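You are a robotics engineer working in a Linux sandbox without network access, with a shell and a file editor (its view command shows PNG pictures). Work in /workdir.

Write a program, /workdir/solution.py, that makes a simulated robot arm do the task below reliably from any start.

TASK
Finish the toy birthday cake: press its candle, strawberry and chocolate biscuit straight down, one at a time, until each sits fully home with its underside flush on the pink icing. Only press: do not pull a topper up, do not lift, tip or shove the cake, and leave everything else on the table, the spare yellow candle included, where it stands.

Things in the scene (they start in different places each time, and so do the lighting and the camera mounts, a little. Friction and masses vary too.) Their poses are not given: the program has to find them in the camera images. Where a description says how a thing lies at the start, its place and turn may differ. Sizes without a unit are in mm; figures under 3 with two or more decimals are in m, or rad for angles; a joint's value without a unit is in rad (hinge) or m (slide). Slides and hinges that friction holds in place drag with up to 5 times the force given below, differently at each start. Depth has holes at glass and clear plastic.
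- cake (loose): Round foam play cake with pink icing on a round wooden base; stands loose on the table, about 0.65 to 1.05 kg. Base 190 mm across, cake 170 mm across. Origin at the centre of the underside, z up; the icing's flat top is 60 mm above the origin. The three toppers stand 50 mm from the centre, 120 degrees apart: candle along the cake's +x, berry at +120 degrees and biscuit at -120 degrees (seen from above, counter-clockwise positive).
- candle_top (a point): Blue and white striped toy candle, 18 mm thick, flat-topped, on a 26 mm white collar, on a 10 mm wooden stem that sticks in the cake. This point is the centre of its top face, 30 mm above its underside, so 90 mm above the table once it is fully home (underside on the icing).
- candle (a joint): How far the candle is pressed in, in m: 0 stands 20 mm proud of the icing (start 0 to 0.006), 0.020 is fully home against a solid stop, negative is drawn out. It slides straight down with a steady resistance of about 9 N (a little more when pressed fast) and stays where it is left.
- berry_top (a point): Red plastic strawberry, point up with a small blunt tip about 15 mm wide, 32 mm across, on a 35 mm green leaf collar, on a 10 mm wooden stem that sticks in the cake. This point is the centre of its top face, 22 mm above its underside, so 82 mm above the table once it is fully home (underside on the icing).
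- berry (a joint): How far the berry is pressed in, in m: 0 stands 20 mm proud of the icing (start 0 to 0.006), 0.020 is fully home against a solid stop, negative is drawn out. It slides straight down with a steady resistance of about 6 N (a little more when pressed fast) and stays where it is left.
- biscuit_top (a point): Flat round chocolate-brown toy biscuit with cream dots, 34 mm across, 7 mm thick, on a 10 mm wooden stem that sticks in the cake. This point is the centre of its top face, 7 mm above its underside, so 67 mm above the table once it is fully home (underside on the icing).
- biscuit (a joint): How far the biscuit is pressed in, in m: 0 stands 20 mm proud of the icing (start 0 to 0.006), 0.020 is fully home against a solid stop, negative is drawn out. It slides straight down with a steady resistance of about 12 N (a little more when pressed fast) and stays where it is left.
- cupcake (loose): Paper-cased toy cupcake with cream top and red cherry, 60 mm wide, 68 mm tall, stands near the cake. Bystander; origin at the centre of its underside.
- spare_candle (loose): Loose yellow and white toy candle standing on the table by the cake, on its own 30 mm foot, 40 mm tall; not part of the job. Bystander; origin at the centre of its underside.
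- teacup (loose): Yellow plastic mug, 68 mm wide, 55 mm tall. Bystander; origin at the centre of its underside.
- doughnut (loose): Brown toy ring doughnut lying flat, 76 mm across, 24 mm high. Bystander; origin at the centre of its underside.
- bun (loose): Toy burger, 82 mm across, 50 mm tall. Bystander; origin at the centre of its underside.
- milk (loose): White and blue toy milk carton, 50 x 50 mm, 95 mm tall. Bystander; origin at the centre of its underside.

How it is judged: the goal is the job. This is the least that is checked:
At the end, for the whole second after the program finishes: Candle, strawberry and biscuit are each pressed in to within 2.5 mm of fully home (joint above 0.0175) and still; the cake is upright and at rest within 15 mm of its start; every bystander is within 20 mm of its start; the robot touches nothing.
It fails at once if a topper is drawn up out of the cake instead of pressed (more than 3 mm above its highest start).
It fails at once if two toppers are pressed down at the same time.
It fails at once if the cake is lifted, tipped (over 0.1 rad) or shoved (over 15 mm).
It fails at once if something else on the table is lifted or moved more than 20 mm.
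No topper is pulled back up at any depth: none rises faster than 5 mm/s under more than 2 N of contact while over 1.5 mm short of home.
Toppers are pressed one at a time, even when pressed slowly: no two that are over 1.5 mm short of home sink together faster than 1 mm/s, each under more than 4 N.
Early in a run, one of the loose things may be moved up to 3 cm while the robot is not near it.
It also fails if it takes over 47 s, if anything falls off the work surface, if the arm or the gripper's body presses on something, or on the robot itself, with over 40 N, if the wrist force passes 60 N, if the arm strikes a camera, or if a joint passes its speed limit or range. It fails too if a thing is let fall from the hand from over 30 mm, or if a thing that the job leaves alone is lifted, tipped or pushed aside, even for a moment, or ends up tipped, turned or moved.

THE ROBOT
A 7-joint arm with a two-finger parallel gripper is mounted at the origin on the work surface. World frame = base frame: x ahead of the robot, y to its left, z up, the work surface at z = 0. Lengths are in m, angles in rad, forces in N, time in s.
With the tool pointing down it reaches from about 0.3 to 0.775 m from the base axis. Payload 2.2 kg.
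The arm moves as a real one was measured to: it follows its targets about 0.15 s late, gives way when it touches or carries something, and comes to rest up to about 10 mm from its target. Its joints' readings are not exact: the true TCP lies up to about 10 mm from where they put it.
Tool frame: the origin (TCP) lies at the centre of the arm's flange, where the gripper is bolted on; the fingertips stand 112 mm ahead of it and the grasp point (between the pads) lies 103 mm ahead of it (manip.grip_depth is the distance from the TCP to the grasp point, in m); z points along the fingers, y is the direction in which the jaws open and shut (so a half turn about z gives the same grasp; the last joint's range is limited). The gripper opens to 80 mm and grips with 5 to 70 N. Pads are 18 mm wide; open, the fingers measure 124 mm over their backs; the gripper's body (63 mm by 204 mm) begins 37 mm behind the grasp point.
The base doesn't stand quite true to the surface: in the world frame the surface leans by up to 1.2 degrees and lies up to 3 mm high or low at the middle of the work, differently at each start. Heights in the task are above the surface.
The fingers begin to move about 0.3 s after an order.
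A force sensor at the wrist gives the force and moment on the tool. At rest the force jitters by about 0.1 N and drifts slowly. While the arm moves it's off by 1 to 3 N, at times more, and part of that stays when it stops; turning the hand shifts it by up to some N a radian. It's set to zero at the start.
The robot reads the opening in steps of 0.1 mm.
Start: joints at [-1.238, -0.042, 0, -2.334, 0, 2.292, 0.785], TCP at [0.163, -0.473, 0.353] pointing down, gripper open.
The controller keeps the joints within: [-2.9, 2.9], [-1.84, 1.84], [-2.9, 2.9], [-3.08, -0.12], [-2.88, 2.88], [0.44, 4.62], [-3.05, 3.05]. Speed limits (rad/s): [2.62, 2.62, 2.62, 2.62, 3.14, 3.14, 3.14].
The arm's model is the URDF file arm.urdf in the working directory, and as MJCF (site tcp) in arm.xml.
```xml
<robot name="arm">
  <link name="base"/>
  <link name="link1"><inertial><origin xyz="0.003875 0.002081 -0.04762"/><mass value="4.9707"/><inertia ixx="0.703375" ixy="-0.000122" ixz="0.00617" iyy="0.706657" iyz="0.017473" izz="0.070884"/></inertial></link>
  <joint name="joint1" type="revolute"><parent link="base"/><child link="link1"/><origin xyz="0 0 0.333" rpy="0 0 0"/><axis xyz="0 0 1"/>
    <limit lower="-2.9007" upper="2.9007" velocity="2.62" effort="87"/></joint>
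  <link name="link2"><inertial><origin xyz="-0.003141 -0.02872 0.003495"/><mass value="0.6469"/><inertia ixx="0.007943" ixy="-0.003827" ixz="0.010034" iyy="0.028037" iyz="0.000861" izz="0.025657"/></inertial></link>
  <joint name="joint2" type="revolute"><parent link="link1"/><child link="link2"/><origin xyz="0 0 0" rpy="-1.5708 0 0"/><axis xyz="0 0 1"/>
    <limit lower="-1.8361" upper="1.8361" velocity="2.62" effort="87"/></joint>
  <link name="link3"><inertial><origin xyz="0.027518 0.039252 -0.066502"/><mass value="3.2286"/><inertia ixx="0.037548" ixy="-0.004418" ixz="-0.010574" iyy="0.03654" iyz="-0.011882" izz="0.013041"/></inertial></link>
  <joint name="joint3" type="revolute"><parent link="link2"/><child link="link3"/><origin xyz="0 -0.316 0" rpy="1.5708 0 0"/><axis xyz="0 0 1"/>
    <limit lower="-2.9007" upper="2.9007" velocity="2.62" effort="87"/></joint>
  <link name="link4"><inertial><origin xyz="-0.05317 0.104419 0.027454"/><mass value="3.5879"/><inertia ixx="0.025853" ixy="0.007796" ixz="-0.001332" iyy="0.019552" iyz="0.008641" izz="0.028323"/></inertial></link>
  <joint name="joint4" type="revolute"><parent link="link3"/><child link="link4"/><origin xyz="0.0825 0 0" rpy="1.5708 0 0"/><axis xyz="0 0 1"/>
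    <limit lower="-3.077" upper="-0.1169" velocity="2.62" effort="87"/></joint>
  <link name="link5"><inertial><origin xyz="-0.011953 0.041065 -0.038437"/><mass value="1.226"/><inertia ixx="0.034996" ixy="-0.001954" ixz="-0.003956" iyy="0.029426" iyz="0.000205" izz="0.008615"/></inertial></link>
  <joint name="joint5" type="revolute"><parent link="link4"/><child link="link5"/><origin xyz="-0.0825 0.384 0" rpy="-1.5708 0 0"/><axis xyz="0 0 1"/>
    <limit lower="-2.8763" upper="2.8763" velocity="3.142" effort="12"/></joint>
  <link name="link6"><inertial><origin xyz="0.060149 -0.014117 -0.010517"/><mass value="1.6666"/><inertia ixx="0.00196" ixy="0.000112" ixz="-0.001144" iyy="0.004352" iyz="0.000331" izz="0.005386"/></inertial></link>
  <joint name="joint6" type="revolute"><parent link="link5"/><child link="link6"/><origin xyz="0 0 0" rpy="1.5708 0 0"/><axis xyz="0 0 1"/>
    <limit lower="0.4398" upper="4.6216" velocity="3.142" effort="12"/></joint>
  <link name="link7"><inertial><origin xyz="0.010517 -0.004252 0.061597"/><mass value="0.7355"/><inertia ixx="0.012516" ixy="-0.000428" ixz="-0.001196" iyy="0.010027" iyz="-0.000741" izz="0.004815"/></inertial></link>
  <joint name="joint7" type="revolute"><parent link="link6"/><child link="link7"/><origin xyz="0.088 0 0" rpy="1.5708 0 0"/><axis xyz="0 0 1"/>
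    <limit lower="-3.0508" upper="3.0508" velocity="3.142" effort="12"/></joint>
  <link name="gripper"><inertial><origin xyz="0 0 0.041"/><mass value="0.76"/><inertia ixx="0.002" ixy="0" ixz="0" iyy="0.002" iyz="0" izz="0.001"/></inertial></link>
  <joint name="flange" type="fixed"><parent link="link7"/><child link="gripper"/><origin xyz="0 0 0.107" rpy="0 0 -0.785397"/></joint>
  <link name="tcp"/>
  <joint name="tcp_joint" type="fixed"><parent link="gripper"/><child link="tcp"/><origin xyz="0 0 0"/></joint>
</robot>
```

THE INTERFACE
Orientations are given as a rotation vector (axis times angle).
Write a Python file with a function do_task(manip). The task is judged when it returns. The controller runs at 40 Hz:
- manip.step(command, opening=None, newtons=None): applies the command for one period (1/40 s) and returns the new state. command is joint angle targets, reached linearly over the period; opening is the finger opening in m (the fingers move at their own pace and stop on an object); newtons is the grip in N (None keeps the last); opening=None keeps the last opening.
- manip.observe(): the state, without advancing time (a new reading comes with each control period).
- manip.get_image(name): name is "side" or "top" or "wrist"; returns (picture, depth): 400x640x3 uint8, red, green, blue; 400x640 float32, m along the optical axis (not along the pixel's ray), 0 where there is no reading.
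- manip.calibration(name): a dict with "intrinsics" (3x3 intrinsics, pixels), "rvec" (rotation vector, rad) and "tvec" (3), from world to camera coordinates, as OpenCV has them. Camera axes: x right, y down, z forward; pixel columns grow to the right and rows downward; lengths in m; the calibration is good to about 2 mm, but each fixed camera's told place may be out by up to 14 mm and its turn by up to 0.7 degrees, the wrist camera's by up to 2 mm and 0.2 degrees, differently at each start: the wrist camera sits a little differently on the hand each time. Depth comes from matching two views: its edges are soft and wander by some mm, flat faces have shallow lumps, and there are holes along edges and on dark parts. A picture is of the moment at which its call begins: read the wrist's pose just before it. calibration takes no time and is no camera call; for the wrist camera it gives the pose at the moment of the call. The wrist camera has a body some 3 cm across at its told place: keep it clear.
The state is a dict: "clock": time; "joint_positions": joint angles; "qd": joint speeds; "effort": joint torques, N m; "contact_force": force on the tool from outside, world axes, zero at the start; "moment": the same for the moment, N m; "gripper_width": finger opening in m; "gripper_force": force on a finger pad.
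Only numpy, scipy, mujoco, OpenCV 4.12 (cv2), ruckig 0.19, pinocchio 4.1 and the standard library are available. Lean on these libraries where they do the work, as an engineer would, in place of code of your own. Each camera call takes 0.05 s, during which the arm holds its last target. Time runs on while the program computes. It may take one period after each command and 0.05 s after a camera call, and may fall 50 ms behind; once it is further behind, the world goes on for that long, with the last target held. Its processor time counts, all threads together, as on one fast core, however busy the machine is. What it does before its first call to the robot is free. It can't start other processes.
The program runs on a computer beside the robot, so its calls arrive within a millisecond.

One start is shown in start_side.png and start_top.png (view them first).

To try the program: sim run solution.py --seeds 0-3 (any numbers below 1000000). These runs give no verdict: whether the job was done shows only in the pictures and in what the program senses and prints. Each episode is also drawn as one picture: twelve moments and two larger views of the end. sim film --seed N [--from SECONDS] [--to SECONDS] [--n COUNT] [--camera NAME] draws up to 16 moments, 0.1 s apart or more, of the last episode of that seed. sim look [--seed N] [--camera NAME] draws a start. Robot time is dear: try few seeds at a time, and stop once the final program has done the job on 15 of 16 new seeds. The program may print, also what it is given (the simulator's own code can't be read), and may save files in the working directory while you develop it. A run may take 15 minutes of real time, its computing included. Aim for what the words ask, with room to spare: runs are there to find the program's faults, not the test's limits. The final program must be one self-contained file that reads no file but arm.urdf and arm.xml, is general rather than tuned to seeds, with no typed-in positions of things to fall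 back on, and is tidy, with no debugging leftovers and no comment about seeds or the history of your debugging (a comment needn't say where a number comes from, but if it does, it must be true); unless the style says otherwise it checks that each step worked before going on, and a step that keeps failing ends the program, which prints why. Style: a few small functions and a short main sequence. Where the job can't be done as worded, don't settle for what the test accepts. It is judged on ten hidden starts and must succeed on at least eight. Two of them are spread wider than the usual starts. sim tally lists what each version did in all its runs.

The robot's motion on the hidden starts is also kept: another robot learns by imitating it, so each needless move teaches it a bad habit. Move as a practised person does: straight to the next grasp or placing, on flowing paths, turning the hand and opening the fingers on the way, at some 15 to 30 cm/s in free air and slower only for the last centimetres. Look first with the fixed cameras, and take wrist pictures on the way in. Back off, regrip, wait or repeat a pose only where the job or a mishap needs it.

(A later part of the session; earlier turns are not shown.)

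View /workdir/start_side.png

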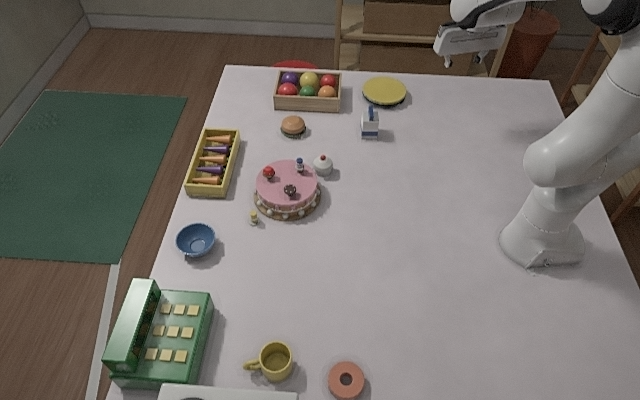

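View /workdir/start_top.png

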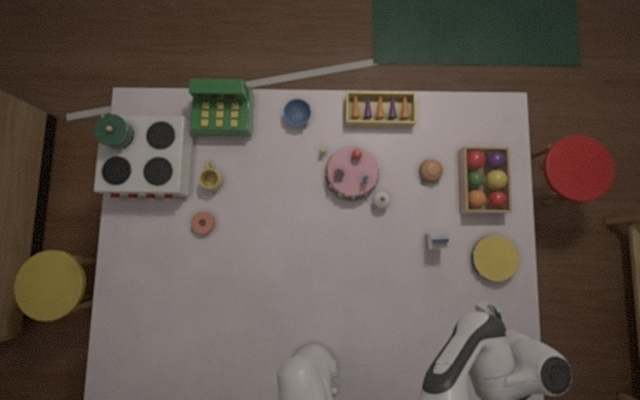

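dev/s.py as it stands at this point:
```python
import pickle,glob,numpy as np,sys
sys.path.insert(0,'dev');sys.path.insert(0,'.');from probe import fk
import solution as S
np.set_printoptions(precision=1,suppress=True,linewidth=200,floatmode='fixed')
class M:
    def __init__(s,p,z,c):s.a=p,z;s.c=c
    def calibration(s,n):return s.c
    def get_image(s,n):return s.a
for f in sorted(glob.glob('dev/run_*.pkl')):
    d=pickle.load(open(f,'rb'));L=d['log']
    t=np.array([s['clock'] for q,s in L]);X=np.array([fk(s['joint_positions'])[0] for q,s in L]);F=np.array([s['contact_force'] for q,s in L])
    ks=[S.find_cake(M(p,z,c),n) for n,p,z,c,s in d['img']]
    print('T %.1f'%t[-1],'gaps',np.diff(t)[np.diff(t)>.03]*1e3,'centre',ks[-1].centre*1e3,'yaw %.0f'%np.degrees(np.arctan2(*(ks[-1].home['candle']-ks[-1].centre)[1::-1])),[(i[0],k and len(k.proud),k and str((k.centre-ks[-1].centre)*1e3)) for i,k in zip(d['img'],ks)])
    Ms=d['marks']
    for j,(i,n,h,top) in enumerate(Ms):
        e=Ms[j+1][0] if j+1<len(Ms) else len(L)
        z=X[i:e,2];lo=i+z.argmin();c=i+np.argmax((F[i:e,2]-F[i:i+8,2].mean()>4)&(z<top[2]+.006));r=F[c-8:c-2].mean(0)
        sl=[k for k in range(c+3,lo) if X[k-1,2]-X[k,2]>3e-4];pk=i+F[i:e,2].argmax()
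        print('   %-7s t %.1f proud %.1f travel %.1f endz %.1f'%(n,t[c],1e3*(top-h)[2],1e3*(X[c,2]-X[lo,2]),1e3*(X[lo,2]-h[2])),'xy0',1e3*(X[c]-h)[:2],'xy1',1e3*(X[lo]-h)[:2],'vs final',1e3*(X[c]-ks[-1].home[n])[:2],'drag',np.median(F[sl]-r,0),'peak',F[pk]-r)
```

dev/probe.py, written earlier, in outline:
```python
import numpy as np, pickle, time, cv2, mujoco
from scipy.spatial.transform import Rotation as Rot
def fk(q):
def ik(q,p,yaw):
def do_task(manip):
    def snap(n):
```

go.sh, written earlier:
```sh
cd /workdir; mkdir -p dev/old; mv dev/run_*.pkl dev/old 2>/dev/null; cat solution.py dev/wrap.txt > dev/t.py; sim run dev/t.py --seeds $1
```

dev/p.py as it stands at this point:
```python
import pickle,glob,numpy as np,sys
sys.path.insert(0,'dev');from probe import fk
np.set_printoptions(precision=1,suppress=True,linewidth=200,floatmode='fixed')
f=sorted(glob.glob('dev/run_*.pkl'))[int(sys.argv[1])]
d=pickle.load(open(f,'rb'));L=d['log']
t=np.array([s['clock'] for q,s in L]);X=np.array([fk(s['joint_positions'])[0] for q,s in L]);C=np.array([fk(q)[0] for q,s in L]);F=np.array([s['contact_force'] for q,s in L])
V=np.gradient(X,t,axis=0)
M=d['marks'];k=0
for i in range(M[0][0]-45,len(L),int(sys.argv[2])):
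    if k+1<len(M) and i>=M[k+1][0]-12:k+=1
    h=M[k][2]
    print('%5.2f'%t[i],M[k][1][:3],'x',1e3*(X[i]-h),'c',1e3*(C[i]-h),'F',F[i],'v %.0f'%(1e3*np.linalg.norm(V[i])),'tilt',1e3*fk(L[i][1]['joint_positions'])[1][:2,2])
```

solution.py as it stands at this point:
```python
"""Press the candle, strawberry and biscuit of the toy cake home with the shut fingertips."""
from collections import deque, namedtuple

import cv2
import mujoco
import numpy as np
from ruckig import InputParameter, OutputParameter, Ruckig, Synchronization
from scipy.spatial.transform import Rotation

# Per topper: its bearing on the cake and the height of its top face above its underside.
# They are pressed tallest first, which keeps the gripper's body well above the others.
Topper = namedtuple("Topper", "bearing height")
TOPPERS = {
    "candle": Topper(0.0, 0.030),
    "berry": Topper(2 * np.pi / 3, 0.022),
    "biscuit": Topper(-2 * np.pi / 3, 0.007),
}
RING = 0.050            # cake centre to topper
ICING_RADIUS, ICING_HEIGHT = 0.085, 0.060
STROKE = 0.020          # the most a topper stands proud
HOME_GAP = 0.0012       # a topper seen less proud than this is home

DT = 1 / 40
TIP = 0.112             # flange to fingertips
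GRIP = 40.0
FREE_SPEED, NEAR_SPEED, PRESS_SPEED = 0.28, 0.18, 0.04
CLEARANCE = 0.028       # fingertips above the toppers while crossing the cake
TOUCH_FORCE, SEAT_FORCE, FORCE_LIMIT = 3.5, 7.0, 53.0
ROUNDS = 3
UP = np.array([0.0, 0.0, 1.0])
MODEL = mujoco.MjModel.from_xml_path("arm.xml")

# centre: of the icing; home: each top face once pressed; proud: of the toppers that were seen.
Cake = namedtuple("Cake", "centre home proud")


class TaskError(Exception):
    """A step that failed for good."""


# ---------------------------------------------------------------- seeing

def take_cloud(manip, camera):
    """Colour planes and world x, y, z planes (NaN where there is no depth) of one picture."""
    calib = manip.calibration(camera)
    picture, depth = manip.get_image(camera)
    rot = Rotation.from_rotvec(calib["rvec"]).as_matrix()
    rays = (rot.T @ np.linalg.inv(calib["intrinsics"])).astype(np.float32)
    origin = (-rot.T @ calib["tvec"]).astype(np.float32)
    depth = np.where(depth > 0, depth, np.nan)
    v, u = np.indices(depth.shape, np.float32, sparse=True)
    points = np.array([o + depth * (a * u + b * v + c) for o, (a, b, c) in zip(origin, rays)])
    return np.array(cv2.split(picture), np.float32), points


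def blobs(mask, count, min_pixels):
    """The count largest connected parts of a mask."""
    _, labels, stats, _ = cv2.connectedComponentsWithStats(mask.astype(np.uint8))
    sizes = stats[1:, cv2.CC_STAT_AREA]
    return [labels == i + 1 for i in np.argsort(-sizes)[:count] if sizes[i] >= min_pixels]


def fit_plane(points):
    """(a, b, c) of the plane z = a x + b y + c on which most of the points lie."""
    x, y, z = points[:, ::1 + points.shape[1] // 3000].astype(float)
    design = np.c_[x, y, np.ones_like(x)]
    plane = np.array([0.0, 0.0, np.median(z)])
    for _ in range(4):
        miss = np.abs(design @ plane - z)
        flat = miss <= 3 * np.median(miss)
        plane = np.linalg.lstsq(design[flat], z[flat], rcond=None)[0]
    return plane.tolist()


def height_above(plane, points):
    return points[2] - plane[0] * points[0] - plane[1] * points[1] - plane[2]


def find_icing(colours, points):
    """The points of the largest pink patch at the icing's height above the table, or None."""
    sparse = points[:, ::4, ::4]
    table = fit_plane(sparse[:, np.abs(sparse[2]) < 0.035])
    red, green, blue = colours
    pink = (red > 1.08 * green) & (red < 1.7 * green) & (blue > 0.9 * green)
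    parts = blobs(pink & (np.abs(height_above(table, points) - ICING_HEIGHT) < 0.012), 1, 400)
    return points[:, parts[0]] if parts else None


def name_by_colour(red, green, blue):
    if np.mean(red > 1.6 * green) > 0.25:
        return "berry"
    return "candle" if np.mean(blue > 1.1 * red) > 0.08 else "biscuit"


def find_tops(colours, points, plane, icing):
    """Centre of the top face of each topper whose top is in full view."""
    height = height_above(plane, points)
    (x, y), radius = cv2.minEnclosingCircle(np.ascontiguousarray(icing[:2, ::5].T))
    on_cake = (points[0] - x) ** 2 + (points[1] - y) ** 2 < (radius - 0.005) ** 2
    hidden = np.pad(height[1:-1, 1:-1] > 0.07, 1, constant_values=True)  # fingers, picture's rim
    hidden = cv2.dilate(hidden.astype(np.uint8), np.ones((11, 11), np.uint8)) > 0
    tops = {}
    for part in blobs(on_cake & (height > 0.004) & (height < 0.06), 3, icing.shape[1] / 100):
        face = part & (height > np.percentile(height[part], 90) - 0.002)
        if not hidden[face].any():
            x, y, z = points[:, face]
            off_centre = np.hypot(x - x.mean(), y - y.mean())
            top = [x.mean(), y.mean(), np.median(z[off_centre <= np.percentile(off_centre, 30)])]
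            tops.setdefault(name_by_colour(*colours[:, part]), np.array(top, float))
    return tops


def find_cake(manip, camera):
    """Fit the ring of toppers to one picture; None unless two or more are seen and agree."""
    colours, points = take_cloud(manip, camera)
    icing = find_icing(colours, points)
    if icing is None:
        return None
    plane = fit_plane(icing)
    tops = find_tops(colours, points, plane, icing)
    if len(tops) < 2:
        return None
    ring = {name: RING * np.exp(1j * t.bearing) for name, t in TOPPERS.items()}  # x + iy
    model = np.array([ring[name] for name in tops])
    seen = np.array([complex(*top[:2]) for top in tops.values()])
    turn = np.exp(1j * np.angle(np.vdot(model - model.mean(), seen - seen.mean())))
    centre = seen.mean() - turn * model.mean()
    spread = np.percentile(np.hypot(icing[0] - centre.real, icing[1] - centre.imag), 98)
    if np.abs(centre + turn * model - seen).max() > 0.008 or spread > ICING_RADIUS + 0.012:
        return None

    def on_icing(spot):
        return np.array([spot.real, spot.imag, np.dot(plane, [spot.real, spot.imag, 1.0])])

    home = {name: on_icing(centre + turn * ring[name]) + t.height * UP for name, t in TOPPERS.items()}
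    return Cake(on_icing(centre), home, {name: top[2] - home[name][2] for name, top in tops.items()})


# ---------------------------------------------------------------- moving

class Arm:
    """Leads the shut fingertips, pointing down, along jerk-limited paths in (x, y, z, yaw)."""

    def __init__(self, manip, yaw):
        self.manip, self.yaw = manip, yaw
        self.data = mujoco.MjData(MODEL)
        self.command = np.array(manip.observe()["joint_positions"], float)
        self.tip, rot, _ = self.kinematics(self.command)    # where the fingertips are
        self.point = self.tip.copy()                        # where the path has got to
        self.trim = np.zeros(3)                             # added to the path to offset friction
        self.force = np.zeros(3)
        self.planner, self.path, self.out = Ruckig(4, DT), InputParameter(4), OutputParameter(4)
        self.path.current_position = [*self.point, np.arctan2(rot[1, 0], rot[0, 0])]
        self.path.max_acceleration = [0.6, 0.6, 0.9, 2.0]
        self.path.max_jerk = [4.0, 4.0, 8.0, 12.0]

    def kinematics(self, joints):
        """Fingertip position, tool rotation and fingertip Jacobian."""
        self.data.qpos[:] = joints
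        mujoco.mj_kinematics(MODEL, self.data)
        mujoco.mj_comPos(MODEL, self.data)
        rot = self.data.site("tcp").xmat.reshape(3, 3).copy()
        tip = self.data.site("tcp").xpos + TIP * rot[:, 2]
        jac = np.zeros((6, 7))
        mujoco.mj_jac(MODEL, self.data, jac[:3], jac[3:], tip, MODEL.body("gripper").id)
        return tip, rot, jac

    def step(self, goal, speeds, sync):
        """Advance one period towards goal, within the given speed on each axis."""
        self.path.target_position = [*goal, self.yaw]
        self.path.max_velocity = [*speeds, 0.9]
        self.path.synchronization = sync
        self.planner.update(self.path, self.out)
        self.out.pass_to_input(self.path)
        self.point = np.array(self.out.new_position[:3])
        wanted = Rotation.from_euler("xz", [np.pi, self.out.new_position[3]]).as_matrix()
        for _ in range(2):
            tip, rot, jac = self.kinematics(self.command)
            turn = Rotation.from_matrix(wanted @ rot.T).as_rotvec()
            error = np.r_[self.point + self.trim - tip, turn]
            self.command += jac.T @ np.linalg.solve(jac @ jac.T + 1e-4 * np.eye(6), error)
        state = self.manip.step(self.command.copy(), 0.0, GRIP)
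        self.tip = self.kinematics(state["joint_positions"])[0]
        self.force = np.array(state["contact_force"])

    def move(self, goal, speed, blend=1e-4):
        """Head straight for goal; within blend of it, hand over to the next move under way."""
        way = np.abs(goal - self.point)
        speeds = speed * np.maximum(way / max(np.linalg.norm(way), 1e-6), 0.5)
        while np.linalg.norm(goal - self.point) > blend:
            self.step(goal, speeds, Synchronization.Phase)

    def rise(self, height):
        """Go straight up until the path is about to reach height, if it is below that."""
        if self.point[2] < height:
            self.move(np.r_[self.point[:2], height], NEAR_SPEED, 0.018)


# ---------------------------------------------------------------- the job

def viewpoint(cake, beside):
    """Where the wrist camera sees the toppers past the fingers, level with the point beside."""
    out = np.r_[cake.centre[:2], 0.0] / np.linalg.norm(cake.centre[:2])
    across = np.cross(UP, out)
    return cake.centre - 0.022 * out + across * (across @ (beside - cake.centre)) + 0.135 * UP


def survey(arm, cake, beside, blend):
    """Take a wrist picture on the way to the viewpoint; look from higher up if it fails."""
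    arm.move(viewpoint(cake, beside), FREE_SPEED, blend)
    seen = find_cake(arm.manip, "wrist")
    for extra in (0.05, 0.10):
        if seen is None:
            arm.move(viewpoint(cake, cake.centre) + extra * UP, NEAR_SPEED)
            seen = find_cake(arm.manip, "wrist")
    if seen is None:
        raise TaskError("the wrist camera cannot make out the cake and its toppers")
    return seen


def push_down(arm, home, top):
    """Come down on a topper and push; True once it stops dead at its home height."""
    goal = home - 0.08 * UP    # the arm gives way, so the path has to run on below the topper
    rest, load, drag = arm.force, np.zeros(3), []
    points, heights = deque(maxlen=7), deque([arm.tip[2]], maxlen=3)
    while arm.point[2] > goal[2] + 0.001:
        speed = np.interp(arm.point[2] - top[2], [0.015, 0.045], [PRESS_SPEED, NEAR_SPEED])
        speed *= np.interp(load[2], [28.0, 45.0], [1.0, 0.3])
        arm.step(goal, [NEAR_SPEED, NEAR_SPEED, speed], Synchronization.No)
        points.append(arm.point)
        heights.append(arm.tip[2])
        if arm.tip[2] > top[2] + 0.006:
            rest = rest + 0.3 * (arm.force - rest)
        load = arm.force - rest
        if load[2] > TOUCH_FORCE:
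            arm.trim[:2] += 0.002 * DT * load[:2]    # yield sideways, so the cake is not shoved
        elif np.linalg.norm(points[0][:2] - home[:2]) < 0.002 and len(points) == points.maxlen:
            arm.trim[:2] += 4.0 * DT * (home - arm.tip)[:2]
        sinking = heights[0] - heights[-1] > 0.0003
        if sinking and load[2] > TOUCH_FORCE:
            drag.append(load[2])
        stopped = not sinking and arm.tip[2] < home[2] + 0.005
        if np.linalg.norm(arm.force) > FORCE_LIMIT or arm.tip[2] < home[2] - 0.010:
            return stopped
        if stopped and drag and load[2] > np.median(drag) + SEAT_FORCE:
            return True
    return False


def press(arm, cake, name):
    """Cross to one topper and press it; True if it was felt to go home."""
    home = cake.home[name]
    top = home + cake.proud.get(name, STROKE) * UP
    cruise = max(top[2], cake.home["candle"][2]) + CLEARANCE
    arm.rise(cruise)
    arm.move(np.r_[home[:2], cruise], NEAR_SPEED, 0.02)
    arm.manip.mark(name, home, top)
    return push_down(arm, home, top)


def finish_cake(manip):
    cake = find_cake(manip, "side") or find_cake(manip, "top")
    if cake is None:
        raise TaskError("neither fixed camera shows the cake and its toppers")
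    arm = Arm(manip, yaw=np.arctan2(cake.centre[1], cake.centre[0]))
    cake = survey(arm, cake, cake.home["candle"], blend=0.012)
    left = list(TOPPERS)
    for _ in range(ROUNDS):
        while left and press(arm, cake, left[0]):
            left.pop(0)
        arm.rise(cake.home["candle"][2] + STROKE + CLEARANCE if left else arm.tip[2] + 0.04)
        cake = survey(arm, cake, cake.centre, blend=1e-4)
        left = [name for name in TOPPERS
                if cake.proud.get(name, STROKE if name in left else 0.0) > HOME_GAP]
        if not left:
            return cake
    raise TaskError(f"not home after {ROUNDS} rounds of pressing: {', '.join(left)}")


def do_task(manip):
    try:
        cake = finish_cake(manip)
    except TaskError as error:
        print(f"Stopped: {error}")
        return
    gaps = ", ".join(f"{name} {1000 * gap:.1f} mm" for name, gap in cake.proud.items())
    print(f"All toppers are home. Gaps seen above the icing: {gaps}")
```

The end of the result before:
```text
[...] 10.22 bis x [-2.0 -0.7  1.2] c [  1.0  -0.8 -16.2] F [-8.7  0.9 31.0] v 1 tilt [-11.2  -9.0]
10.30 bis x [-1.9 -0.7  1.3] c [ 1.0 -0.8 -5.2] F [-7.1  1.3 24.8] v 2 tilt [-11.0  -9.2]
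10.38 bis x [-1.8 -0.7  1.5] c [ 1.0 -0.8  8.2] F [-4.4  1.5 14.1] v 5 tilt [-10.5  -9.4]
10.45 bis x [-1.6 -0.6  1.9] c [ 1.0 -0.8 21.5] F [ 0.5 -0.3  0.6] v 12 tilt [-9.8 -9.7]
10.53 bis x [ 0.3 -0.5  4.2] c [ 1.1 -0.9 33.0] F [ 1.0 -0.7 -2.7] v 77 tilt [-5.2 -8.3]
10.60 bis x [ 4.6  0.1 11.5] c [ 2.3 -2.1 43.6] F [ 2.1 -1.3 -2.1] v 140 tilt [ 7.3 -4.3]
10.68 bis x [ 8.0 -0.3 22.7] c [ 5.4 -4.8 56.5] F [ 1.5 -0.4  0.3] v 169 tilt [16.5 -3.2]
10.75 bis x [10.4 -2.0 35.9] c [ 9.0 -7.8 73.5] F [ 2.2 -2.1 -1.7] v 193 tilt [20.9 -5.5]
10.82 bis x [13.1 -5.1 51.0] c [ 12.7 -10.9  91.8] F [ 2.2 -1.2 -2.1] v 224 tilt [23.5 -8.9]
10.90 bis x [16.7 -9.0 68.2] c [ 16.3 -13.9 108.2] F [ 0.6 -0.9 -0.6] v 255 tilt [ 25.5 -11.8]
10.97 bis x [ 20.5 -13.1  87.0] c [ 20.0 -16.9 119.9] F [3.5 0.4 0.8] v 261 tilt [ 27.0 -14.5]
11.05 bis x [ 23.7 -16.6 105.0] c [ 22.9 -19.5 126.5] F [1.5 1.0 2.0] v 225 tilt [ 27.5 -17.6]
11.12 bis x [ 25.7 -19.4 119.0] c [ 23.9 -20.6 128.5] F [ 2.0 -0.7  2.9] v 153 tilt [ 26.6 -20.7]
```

```bash
cd /workdir; python - <<'E'
s=open('solution.py').read()
s=s.replace("from ruckig import InputParameter,","from ruckig import ControlInterface, InputParameter,")
a=s.index("    def step(self, goal"); b=s.index("        self.planner.update")
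s=s[:a]+'''    def step(self):
        """Advance the path one period and send the arm after it."""
'''+s[b:]
s=s.replace("self.point + self.trim - tip","self.point + self.trim + self.give - tip")
s=s.replace('''        self.force = np.zeros(3)
''','''        self.give = np.zeros(3)                             # added to it to ease a sideways load
        self.force = np.zeros(3)
''')
a=s.index("    def move(self"); b=s.index("    def rise(")
s=s[:a]+'''    def move(self, goal, speed, blend=1e-4):
        """Head straight for goal; within blend of it, hand over to the next move under way."""
        way = np.abs(goal - self.point)
        shares = np.maximum(way / max(np.linalg.norm(way), 1e-6), 0.5)
        self.path.max_velocity = [*(speed * shares), TURN_SPEED]
        self.path.target_position = [*goal, self.yaw]
        self.path.target_velocity = [0.0] * 4
        self.path.per_dof_control_interface = [ControlInterface.Position] * 4
        self.path.synchronization = Synchronization.Phase
        while np.linalg.norm(goal - self.point) > blend:
            self.give *= 0.9
            self.step()

    def sink(self, speed):
        """Go down at speed for one period, while x and y finish the last move."""
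        position, velocity = ControlInterface.Position, ControlInterface.Velocity
        self.path.target_velocity = [0.0, 0.0, -speed, 0.0]
        self.path.per_dof_control_interface = [position, position, velocity, position]
        self.path.synchronization = Synchronization.No
        self.step()

'''+s[b:]
a=s.index("def push_down"); b=s.index("def press(")
s=s[:a]+'''def push_down(arm, home, top):
    """Come down on a topper and push; True once it stops dead at its home height."""
    rest, load, drag = arm.force, np.zeros(3), []
    points = deque([arm.point] * (LAG + 1), LAG + 1)
    heights = deque([arm.tip[2]], 3)
    # The arm gives way under load, so the path has to run on well below the fingertips.
    while arm.point[2] > home[2] - 0.08 and arm.tip[2] > home[2] - 2 * HEIGHT_DOUBT:
        speed = np.interp(arm.point[2] - top[2], [0.015, 0.06], [PRESS_SPEED, NEAR_SPEED])
        arm.sink(speed * np.interp(load[2], [25.0, 42.0], [1.0, 0.3]))
        points.append(arm.point)
        heights.append(arm.tip[2])
        if arm.tip[2] > top[2] + HEIGHT_DOUBT:
            rest = rest + 0.3 * (arm.force - rest)
        load = arm.force - rest
        touching, sinking = load[2] > TOUCH_FORCE, heights[0] - heights[-1] > 0.0003
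        if touching:
            arm.give[:2] += GIVE_GAIN * DT * load[:2]
        elif np.linalg.norm((points[0] - home)[:2]) < 0.002:
            arm.trim[:2] += TRIM_GAIN * DT * (home - arm.tip)[:2]
        if touching and sinking:
            drag.append(load[2])
        down = arm.tip[2] < home[2] + HEIGHT_DOUBT
        if np.linalg.norm(arm.force) > FORCE_LIMIT:
            return down
        if down and not sinking and drag and load[2] > np.median(drag) + SEAT_FORCE:
            return True
    return False


'''+s[b:]
s=s.replace("arm.rise(cake.home[\"candle\"][2] + STROKE + CLEARANCE if left else arm.tip[2] + 0.04)","arm.rise(cake.home[\"candle\"][2] + STROKE + CLEARANCE)")
s=s.replace('''TIP = 0.112 ''','''LAG = 6                 # periods by which the arm follows its targets
TIP = 0.112 ''')
s=s.replace('''TOUCH_FORCE, SEAT_FORCE, FORCE_LIMIT = 3.5, 7.0, 53.0
''','''HEIGHT_DOUBT = 0.006    # how far seen and felt heights may disagree
TRIM_GAIN = 4.0         # 1/s
GIVE_GAIN = 0.002       # m/s per N of sideways load
TOUCH_FORCE = 3.5
SEAT_FORCE = 7.0        # rise above the sliding force that marks the solid stop
FORCE_LIMIT = 52.0
''').replace("CLEARANCE = 0.028","TURN_SPEED = 0.9\nCLEARANCE = 0.028")
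open('solution.py','w').write(s)
w=open('dev/wrap.txt').read()
w=w.replace("    try:_do(m)\n","""    try:
        _do(m)
        for _ in range(8):manip.step(m.log[-1][0])
        m.after=manip.get_image('side')
""").replace("marks=m.marks)","marks=m.marks,after=getattr(m,'after',None))")
open('dev/wrap.txt','w').write(w)
E
cat >> dev/s.py <<'E'
    if d.get('after'):
        n,p,z,c,s=d['img'][0];a=S.find_cake(M(*d['after'],c),n)
        print('   side after-before',a and (a.centre-ks[0].centre)*1e3)
E
cat > dev/ba.py <<'E'
import pickle,glob,numpy as np,sys,cv2
sys.path.insert(0,'.');import solution as S
class M:
    def __init__(s,p,z,c):s.a=p,z;s.c=c
    def calibration(s,n):return s.c
    def get_image(s,n):return s.a
o=[]
for f in sorted(glob.glob('dev/run_*.pkl'))[:8]:
    d=pickle.load(open(f,'rb'));n,p,z,c,s=d['img'][0];k=S.find_cake(M(p,z,c),n)
    u,v=cv2.projectPoints(k.centre[None],c['rvec'],c['tvec'],c['intrinsics'],None)[0].ravel().astype(int)
    cr=lambda x:cv2.resize(x[v-60:v+70,u-70:u+70],None,fx=2,fy=2,interpolation=cv2.INTER_CUBIC)
    a=d['after'][0];w=cv2.resize(d['img'][-1][1][:,105:535],(280,260))
    o.append(np.vstack([cr(p),cr(a),cr(cv2.absdiff(p,a))*3,w]))
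cv2.imwrite('dev/o.png',np.hstack(o)[...,::-1])
E
bash dev/go.sh 5-8; python dev/s.py; python dev/p.py 0 3 | head -75; python dev/ba.py
```

View /workdir/dev/o.png

```text
seed 5: ran (13.32 s)
  peaks (forces smoothed over 0.04 s; joint_speed as a share of its limit): {'wrist_N': 34.2, 'joint_speed': 0.23}
  printed:
    All toppers are home. Gaps seen above the icing: berry -0.5 mm, biscuit -0.0 mm, candle -0.0 mm
seed 6: ran (13.17 s)
  peaks (forces smoothed over 0.04 s; joint_speed as a share of its limit): {'wrist_N': 37.63, 'joint_speed': 0.22}
  printed:
    All toppers are home. Gaps seen above the icing: berry -0.4 mm, biscuit -0.1 mm, candle -0.3 mm
seed 7: ran (13.52 s)
  peaks (forces smoothed over 0.04 s; joint_speed as a share of its limit): {'wrist_N': 40.2, 'joint_speed': 0.27}
  printed:
    All toppers are home. Gaps seen above the icing: biscuit -0.0 mm, berry -0.7 mm, candle 0.1 mm
seed 8: ran (13.97 s)
  peaks (forces smoothed over 0.04 s; joint_speed as a share of its limit): {'wrist_N': 30.57, 'joint_speed': 0.24}
  printed:
    All toppers are home. Gaps seen above the icing: biscuit 0.0 mm, berry -0.5 mm, candle -0.1 mm
seed 5 drawn, picture: /workdir/pics/film_15_5.png
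seed 6 drawn, picture: /workdir/pics/film_15_6.png
seed 7 drawn, picture: /workdir/pics/film_15_7.png
seed 8 drawn, picture: /workdir/pics/film_15_8.png
4 run
T 11.7 gaps [75.0] centre [535.4 -20.8  65.2] yaw -13 [('side', 3, '[-12.6   7.7 -10.2]'), ('wrist', 2, '[-5.4 -0.2  0.2]'), ('wrist', 3, '[0.0 0.0 0.0]')]
   candle  t 4.1 proud 20.0 travel 16.1 endz -2.4 xy0 [ 1.1 -0.4] xy1 [ 1.5 -0.1] vs final [-4.3 -0.8] drag [-2.6  0.7 13.4] peak [-7.9  1.1 29.9]
   berry   t 6.8 proud 19.5 travel 20.3 endz -1.5 xy0 [-2.4 -0.5] xy1 [-1.9  0.1] vs final [-7.5 -0.6] drag [-2.7  0.3 13.0] peak [-11.3   0.7  36.3]
   biscuit t 9.7 proud 16.9 travel 17.3 endz -1.8 xy0 [-2.5 -0.3] xy1 [-1.0 -0.4] vs final [-8.1 -0.4] drag [-2.4  1.4 13.4] peak [-9.5  1.7 38.5]
   side after-before [ 3.8 -1.5  0.2]
T 11.9 gaps [75.0] centre [472.6   6.1  67.2] yaw 34 [('side', 3, '[-5.7 12.9 -4.5]'), ('wrist', 3, '[-3.5  0.6  0.7]'), ('wrist', 3, '[0.0 0.0 0.0]')]
   candle  t 4.1 proud 17.1 travel 17.5 endz -2.8 xy0 [1.1 0.0] xy1 [1.7 0.6] vs final [-2.4  0.7] drag [-2.5  1.6 12.7] peak [-12.1   1.6  33.8]
   berry   t 6.9 proud 18.2 travel 18.6 endz -2.8 xy0 [-1.6 -1.0] xy1 [-1.3 -0.4] vs final [-5.1 -0.4] drag [-2.8  2.8 12.9] peak [-14.5   5.5  43.3]
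   biscuit t 9.7 proud 20.1 travel 20.4 endz -3.3 xy0 [-0.2  0.2] xy1 [0.3 0.8] vs final [-3.6  0.8] drag [-2.6  0.9 12.5] peak [-13.7   4.0  38.9]
   side after-before [ 1.2 -1.6  0.1]
T 11.6 gaps [75.0] centre [511.0  56.9  71.5] yaw -84 [('side', 3, '[-7.5 17.2 -3.8]'), ('wrist', 3, '[-3.3 -2.2 -0.2]'), ('wrist', 3, '[0.0 0.0 0.0]')]
   candle  t 3.9 proud 16.3 travel 16.7 endz -4.5 xy0 [ 1.0 -0.6] xy1 [ 1.4 -0.3] vs final [-2.0 -2.8] drag [-2.8  0.9 13.3] peak [-9.8  0.7 41.6]
   berry   t 6.7 proud 17.5 travel 18.6 endz -4.4 xy0 [-1.3 -0.2] xy1 [-1.1 -0.1] vs final [-4.8 -2.2] drag [-2.5  0.9 13.6] peak [-10.2  -0.6  35.8]
   biscuit t 9.6 proud 17.4 travel 17.7 endz -3.1 xy0 [-1.6 -2.4] xy1 [-1.8 -2.1] vs final [-5.0 -5.0] drag [-3.3 -0.2 13.3] peak [-11.8  -0.8  36.5]
   side after-before [ 4.8 -2.1  0.3]
T 12.4 gaps [75.0] centre [600.1  71.7  66.4] yaw 79 [('side', 3, '[-17.6 -13.4  -4.2]'), ('wrist', 2, '[-4.7  0.3  0.9]'), ('wrist', 3, '[0.0 0.0 0.0]')]
   candle  t 4.3 proud 18.6 travel 19.1 endz -2.6 xy0 [ 0.6 -0.7] xy1 [ 1.0 -0.6] vs final [-4.0 -0.4] drag [-1.6  0.5 13.1] peak [-7.9 -1.5 28.4]
   berry   t 7.2 proud 18.8 travel 19.9 endz -3.1 xy0 [-3.4 -0.7] xy1 [-3.1 -0.8] vs final [-8.2 -0.2] drag [-2.5  0.5 11.4] peak [-9.0 -1.5 32.9]
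   biscuit t 10.0 proud 20.0 travel 18.9 endz -3.8 xy0 [-1.0 -0.8] xy1 [-0.4 -0.7] vs final [-5.8 -0.6] drag [-1.0  0.7 12.6] peak [-10.0  -0.1  29.0]
   side after-before None
 1.90 can x [-180.9 -114.1  110.2] c [-149.5  -85.2  104.5] F [-0.6 -0.9 -0.1] v 272 tilt [-16.8 -14.1]
 1.98 can x [-169.1  -97.2  109.0] c [-136.9  -68.5  102.6] F [-1.1 -2.7  1.5] v 278 tilt [-12.2 -13.7]
 2.05 can x [-156.9  -80.1  107.6] c [-124.4  -51.8  100.7] F [ 1.2 -1.4  1.3] v 283 tilt [-7.7 -9.6]
 2.12 can x [-144.6  -62.9  106.1] c [-111.9  -35.2   98.9] F [ 0.3 -0.4  1.2] v 279 tilt [-3.9 -3.5]
 2.20 can x [-132.4  -46.3  104.5] c [-100.5  -20.0   97.1] F [-1.4 -0.3 -0.2] v 271 tilt [-2.0 -0.1]
 2.27 can x [-120.6  -30.3  102.8] c [-91.2  -7.7  95.8] F [-1.3 -1.4 -0.4] v 260 tilt [-1.3  1.3]
 2.35 can x [-109.5  -15.5  101.0] c [-84.5   1.3  94.7] F [-2.3 -0.4  0.3] v 231 tilt [-1.4  2.1]
 2.48 can x [-94.9   2.3  97.8] c [-80.0   6.8  93.6] F [ 0.3 -0.8  0.4] v 124 tilt [-1.9  4.6]
 2.55 can x [-90.0   6.4  95.7] c [-76.4   9.1  90.0] F [-0.6 -1.3 -0.1] v 67 tilt [-3.3  6.7]
 2.62 can x [-86.4   7.8  93.9] c [-71.9   8.9  85.5] F [-0.3 -1.1  0.6] v 51 tilt [-4.9  7.0]
 2.70 can x [-83.6   8.4  91.4] c [-65.0   7.9  81.0] F [-0.8 -1.2  0.6] v 54 tilt [-7.6  5.6]
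 2.77 can x [-80.2   8.4  88.3] c [-55.0   6.9  76.4] F [-0.6 -1.9  0.1] v 73 tilt [-8.8  3.3]
 2.85 can x [-74.5   8.0  85.1] c [-43.4   5.8  71.9] F [-1.6 -1.4 -0.2] v 103 tilt [-7.4  0.8]
 2.92 can x [-66.1   7.5  82.0] c [-31.6   4.8  67.4] F [ 0.2 -2.0  0.2] v 136 tilt [-4.6 -0.7]
 3.00 can x [-55.2   6.6  78.8] c [-20.2   3.8  62.8] F [-0.8 -3.1  0.8] v 164 tilt [-1.1 -0.6]
 3.08 can x [-43.1   5.6  74.7] c [-10.5   2.7  58.3] F [-1.2 -0.9 -0.4] v 176 tilt [3.1 1.5]
 3.15 can x [-30.9   4.5  69.6] c [-4.0  1.3 52.5] F [-1.0 -3.1  0.5] v 173 tilt [6.5 5.2]
 3.23 can x [-20.4   3.4  63.3] c [-0.8  0.1 44.7] F [ 0.1 -2.1  2.0] v 155 tilt [7.5 9.4]
 3.30 can x [-13.0   2.1  55.5] c [-0.0 -0.0 38.1] F [-0.2 -1.6  2.9] v 136 tilt [ 4.2 13.0]
 3.38 can x [-9.4  1.0 46.5] c [ 1.0 -0.1 34.1] F [-0.2 -1.3  0.4] v 124 tilt [-3.9 15.3]
 3.45 can x [-8.3  0.6 38.2] c [ 3.7 -0.4 31.0] F [-2.2 -2.4 -0.6] v 96 tilt [-12.9  17.0]
 3.52 can x [-6.8  0.7 32.7] c [ 6.1 -0.6 28.0] F [-1.1 -1.3 -1.2] v 58 tilt [-17.0  17.6]
 3.60 can x [-4.5  0.8 30.1] c [ 7.9 -0.8 25.0] F [-1.5 -1.1 -0.4] v 41 tilt [-17.3  16.8]
 3.67 can x [-2.0  0.7 28.7] c [ 9.0 -1.0 22.0] F [-0.7 -0.8 -0.4] v 35 tilt [-16.2  15.4]
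 3.75 can x [-0.2  0.5 27.1] c [ 9.4 -1.2 19.0] F [-0.6 -2.0  0.1] v 32 tilt [-16.1  13.9]
 3.83 can x [ 0.8  0.3 24.6] c [ 9.3 -1.3 16.0] F [-0.8 -1.9 -0.4] v 39 tilt [-17.3  13.0]
 3.90 can x [ 1.1 -0.0 21.4] c [ 9.1 -1.4 13.0] F [-0.6 -1.0 -0.8] v 45 tilt [-18.4  12.8]
 3.98 can x [ 1.1 -0.2 18.0] c [ 8.7 -1.4 10.0] F [-0.2 -1.7  0.3] v 47 tilt [-19.4  13.0]
 4.05 can x [ 0.9 -0.4 14.5] c [ 8.4 -1.3  7.0] F [ 0.0 -2.0  0.7] v 39 tilt [-20.0  13.4]
 4.12 can x [ 1.2 -0.4 13.5] c [ 7.9 -1.2  4.0] F [-3.3 -1.6  6.3] v 1 tilt [-19.1  12.6]
 4.20 can x [ 1.2 -0.4 13.4] c [ 7.4 -1.2  1.0] F [-4.7 -1.7 10.0] v 2 tilt [-19.1  10.5]
 4.28 can x [ 1.2 -0.4 13.3] c [ 6.7 -1.2 -2.0] F [-5.1 -0.8 11.8] v 2 tilt [-19.0   8.3]
 4.35 can x [ 1.2 -0.4 13.0] c [ 6.1 -1.1 -5.0] F [-4.2 -0.6 12.6] v 7 tilt [-19.2   6.0]
 4.42 can x [ 1.2 -0.4 12.1] c [ 5.6 -0.9 -8.0] F [-3.3 -0.8 13.3] v 19 tilt [-19.1   4.0]
 4.50 can x [ 1.1 -0.3 10.2] c [  5.1  -0.7 -11.0] F [-3.7 -0.3 13.1] v 32 tilt [-18.4   3.0]
 4.58 can x [ 1.1 -0.3  7.4] c [  4.6  -0.6 -14.0] F [-3.0 -0.7 13.6] v 40 tilt [-17.3   2.8]
 4.65 can x [ 1.1 -0.2  4.3] c [  4.2  -0.5 -17.0] F [-2.5 -0.2 12.8] v 43 tilt [-16.2   3.0]
 4.72 can x [ 1.1 -0.1  1.1] c [  3.9  -0.3 -20.0] F [-2.6 -0.8 13.2] v 43 tilt [-15.3   3.5]
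 4.80 can x [ 1.1 -0.0 -2.0] c [  3.6  -0.2 -23.0] F [-3.8 -1.0 16.2] v 27 tilt [-14.4   3.8]
 4.88 can x [ 1.5 -0.1 -2.3] c [  3.3  -0.2 -25.9] F [-6.3 -0.9 21.5] v 1 tilt [-12.5   2.6]
 4.95 can x [ 1.5 -0.1 -2.4] c [  4.6  -0.5 -27.6] F [-7.4 -0.4 26.0] v 1 tilt [-12.4   0.6]
 5.03 can x [ 1.5 -0.1 -2.4] c [  5.6  -0.7 -25.1] F [-8.6 -0.4 29.8] v 1 tilt [-12.2  -1.1]
 5.10 can x [ 1.6 -0.1 -2.4] c [  6.3  -0.8 -17.5] F [-8.4 -0.0 27.2] v 2 tilt [-12.0  -1.8]
 5.17 can x [ 1.7 -0.1 -2.2] c [ 6.9 -1.0 -5.6] F [-8.1  0.3 21.1] v 4 tilt [-11.6  -2.0]
 5.25 can x [ 2.1 -0.2 -1.8] c [ 7.3 -1.0  7.9] F [-4.6 -0.0  8.9] v 11 tilt [-10.7  -2.2]
 5.33 can x [ 3.1 -0.5 -1.0] c [ 7.5 -1.1 21.1] F [-0.8 -1.2 -0.9] v 37 tilt [-8.6 -2.4]
 5.40 can x [ 6.9 -1.0  2.8] c [ 7.5 -0.9 31.6] F [-0.7 -1.3 -2.1] v 107 tilt [ 0.1 -3.4]
 5.47 can x [11.9 -1.0 11.3] c [ 5.6  1.1 37.2] F [ 0.2 -1.6 -2.0] v 146 tilt [13.1 -3.8]
 5.55 can x [14.3 -0.5 22.1] c [ 0.7  6.1 38.6] F [ 0.7 -1.9 -0.8] v 142 tilt [19.3 -5.7]
 5.62 ber x [ 77.4 -57.4  40.2] c [ 56.2 -45.2  47.5] F [-0.1 -2.3  0.6] v 107 tilt [19.5 -8.3]
 5.70 ber x [ 73.4 -52.2  44.4] c [ 46.8 -36.7  47.5] F [ 0.6 -2.8  1.4] v 125 tilt [16.1 -8.0]
 5.78 ber x [ 64.9 -44.1  43.6] c [ 37.1 -28.2  47.5] F [-0.2 -1.0  1.6] v 184 tilt [ 5.7 -4.8]
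 5.85 ber x [ 53.9 -34.8  40.9] c [ 27.5 -19.6  47.5] F [ 0.5 -2.4  2.2] v 199 tilt [-9.8 -1.5]
 5.92 ber x [ 42.8 -25.6  39.1] c [ 18.6 -11.5  47.5] F [-1.6 -2.1 -0.0] v 185 tilt [-22.7   0.3]
 6.00 ber x [ 32.9 -16.8  38.8] c [12.2 -5.2 46.2] F [-0.5 -2.2 -0.3] v 170 tilt [-28.5   1.2]
 6.08 ber x [23.8 -8.9 39.2] c [ 9.0 -2.0 41.6] F [-1.0 -1.8  1.0] v 146 tilt [-30.1   0.9]
 6.15 ber x [16.0 -3.5 39.2] c [ 8.2 -1.3 35.9] F [-1.3 -0.3  0.5] v 106 tilt [-29.4  -1.9]
 6.22 ber x [10.3 -0.8 37.3] c [ 8.2 -1.2 32.0] F [-1.8 -0.9  0.5] v 77 tilt [-28.0  -3.8]
 6.30 ber x [ 6.7  0.2 33.9] c [ 5.5 -1.1 29.0] F [-2.0 -1.1 -0.6] v 58 tilt [-27.3  -1.3]
 6.38 ber x [ 4.3 -0.3 31.1] c [ 3.8 -1.2 26.0] F [-0.8 -1.2 -0.1] v 46 tilt [-26.4   0.6]
 6.45 ber x [ 2.2 -1.1 28.8] c [ 2.7 -1.0 23.0] F [-0.7 -1.7 -0.5] v 41 tilt [-25.7   2.0]
 6.53 ber x [ 0.2 -1.4 26.6] c [ 2.2 -0.6 20.0] F [-0.3 -2.0 -0.5] v 37 tilt [-25.2   3.5]
 6.60 ber x [-1.3 -1.3 24.4] c [ 2.3 -0.2 17.0] F [-0.8 -1.4 -0.3] v 34 tilt [-24.8   5.4]
 6.67 ber x [-2.2 -1.0 22.1] c [ 2.9  0.2 14.0] F [-0.2 -1.8  0.6] v 34 tilt [-24.2   6.2]
 6.75 ber x [-2.5 -0.6 19.5] c [ 3.6  0.4 11.0] F [-0.5 -2.6  0.5] v 32 tilt [-23.5   6.4]
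 6.83 ber x [-2.3 -0.5 18.5] c [3.3 0.5 8.0] F [-4.5 -2.6  9.6] v 3 tilt [-22.2   4.2]
 6.90 ber x [-2.1 -0.5 18.4] c [2.7 0.5 5.0] F [-5.3 -1.6 11.5] v 3 tilt [-20.7   0.7]
 6.97 ber x [-2.1 -0.5 18.1] c [2.0 0.6 2.0] F [-5.0 -0.9 11.9] v 6 tilt [-20.0  -2.9]
 7.05 ber x [-2.2 -0.4 17.3] c [ 1.4  0.7 -1.0] F [-4.4 -1.3 12.5] v 16 tilt [-18.7  -5.9]
 7.12 ber x [-2.2 -0.4 15.7] c [ 0.8  0.8 -4.0] F [-4.3 -1.6 13.2] v 28 tilt [-16.6  -7.5]
 7.20 ber x [-2.2 -0.3 13.3] c [ 0.3  0.9 -7.0] F [-4.2 -0.6 13.4] v 36 tilt [-14.6  -7.9]
 7.28 ber x [-2.2 -0.2 10.4] c [ -0.2   1.0 -10.0] F [-3.1 -1.9 14.0] v 41 tilt [-13.1  -7.5]
 7.35 ber x [-2.2 -0.2  7.3] c [ -0.6   1.0 -13.0] F [-2.7 -0.9 13.3] v 42 tilt [-11.9  -6.9]
 7.42 ber x [-2.3 -0.1  4.2] c [ -0.8   1.1 -16.0] F [-2.5 -1.6 13.5] v 41 tilt [-10.7  -6.2]
 7.50 ber x [-2.3  0.0  1.1] c [ -1.1   1.1 -19.0] F [-0.9 -1.2 13.3] v 40 tilt [-9.4 -5.6]
Exception ignored on flushing sys.stdout:
BrokenPipeError: [Errno 32] Broken pipe
```

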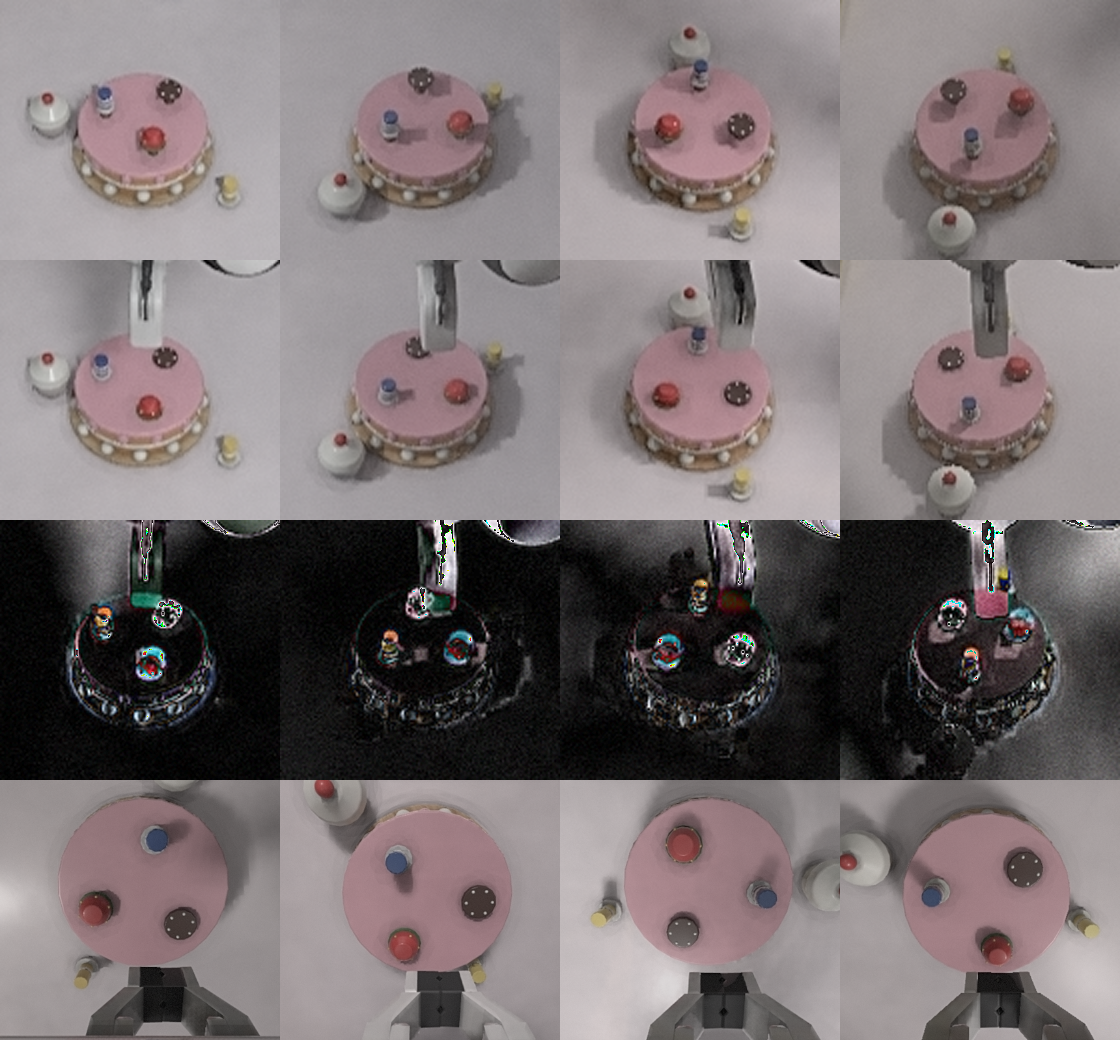

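```bash
cd /workdir; cat > dev/k.py <<'E'
import pickle,glob,numpy as np,sys
sys.path.insert(0,'dev');from probe import fk
np.set_printoptions(precision=2,suppress=True,linewidth=200)
rows={k:[] for k in ('free','load','slide','stop','unload','rise')}
for f in sorted(glob.glob('dev/run_*.pkl')+glob.glob('dev/old/run_*.pkl')):
    d=pickle.load(open(f,'rb'));L=d['log']
    X=np.array([fk(s['joint_positions'])[0] for q,s in L]);C=np.array([fk(q)[0] for q,s in L]);F=np.array([s['contact_force'] for q,s in L])
    Ms=d['marks']
    for j,(i,n,h,top) in enumerate(Ms):
        e=Ms[j+1][0] if j+1<len(Ms) else len(L)
        z=X[i:e,2];c=i+np.argmax((F[i:e,2]-F[i:i+8,2].mean()>4)&(z<top[2]+.006));r=F[c-8:c-2].mean(0)
        o=h[:2]/np.linalg.norm(h[:2]);lo=i+C[i:e,2].argmin();zl=X[lo,2]
        for k in range(c-4,min(e,lo+22)):
            fz=F[k,2]-r[2];v=(X[k-1,2]-X[k,2])*40
            ph='free' if k<c-1 else ('unload' if fz>3 else 'rise') if k>lo+2 else 'slide' if v>.03 else 'stop' if X[k,2]<zl+3e-4 else 'load'
            E=(C[k-2]-X[k])*1e3
            rows[ph].append([E[:2]@o,E[2],(F[k]-r)[:2]@o,fz,np.linalg.norm(h[:2]),(X[k]-X[k-1])[:2]@o*1e3])
        if j==0:
            J=fk(L[c][1]['joint_positions'])[2];K=np.diag([40,30,50,25,35,25,10.])+J.T@np.diag([750,750,750,15,15,15.])@J
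            Cc=(J@np.linalg.inv(K)@J.T)[:3,2]*1e3;print('r %.2f model compliance radial %.2f z %.2f'%(np.linalg.norm(h[:2]),Cc[:2]@o,Cc[2]))
for k,r in rows.items():
    r=np.array(r);A=np.c_[r[:,:2],np.ones(len(r))];w=np.linalg.lstsq(A,r[:,2],rcond=None)[0]
    print(k,len(r),'mean er,ez,Fr,Fz',r[:,:4].mean(0),'fit',w,'res %.2f'%(A@w-r[:,2]).std(),'drift/press %.2f'%(r[:,5].sum()/30))
E
python dev/k.py
```

```text
r 0.62 model compliance radial 0.18 z 1.08
r 0.50 model compliance radial 0.23 z 0.94
r 0.59 model compliance radial 0.18 z 1.07
r 0.50 model compliance radial 0.23 z 0.93
r 0.56 model compliance radial 0.19 z 1.03
r 0.51 model compliance radial 0.23 z 0.95
r 0.58 model compliance radial 0.19 z 1.05
r 0.51 model compliance radial 0.23 z 0.95
r 0.51 model compliance radial 0.22 z 0.96
r 0.62 model compliance radial 0.19 z 1.07
free 90 mean er,ez,Fr,Fz [ 6.35 -6.3  -0.01 -0.01] fit [0.06 0.09 0.21] res 0.43 drift/press -0.39
load 507 mean er,ez,Fr,Fz [  5.16 -13.84  -3.42  11.36] fit [-0.4  -0.08 -2.5 ] res 1.36 drift/press 0.17
slide 466 mean er,ez,Fr,Fz [  3.69 -17.59  -1.51  12.34] fit [-0.42  0.08  1.39] res 1.74 drift/press -0.16
stop 281 mean er,ez,Fr,Fz [  2.05 -23.96  -8.26  28.44] fit [-0.48 -0.08 -9.23] res 2.23 drift/press 0.27
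unload 344 mean er,ez,Fr,Fz [  2.2  -14.04  -7.25  22.57] fit [-0.53  0.19 -3.47] res 1.97 drift/press 0.56
rise 226 mean er,ez,Fr,Fz [-0.33 18.6  -0.46 -1.1 ] fit [-0.1   0.04 -1.15] res 0.73 drift/press 6.85
```

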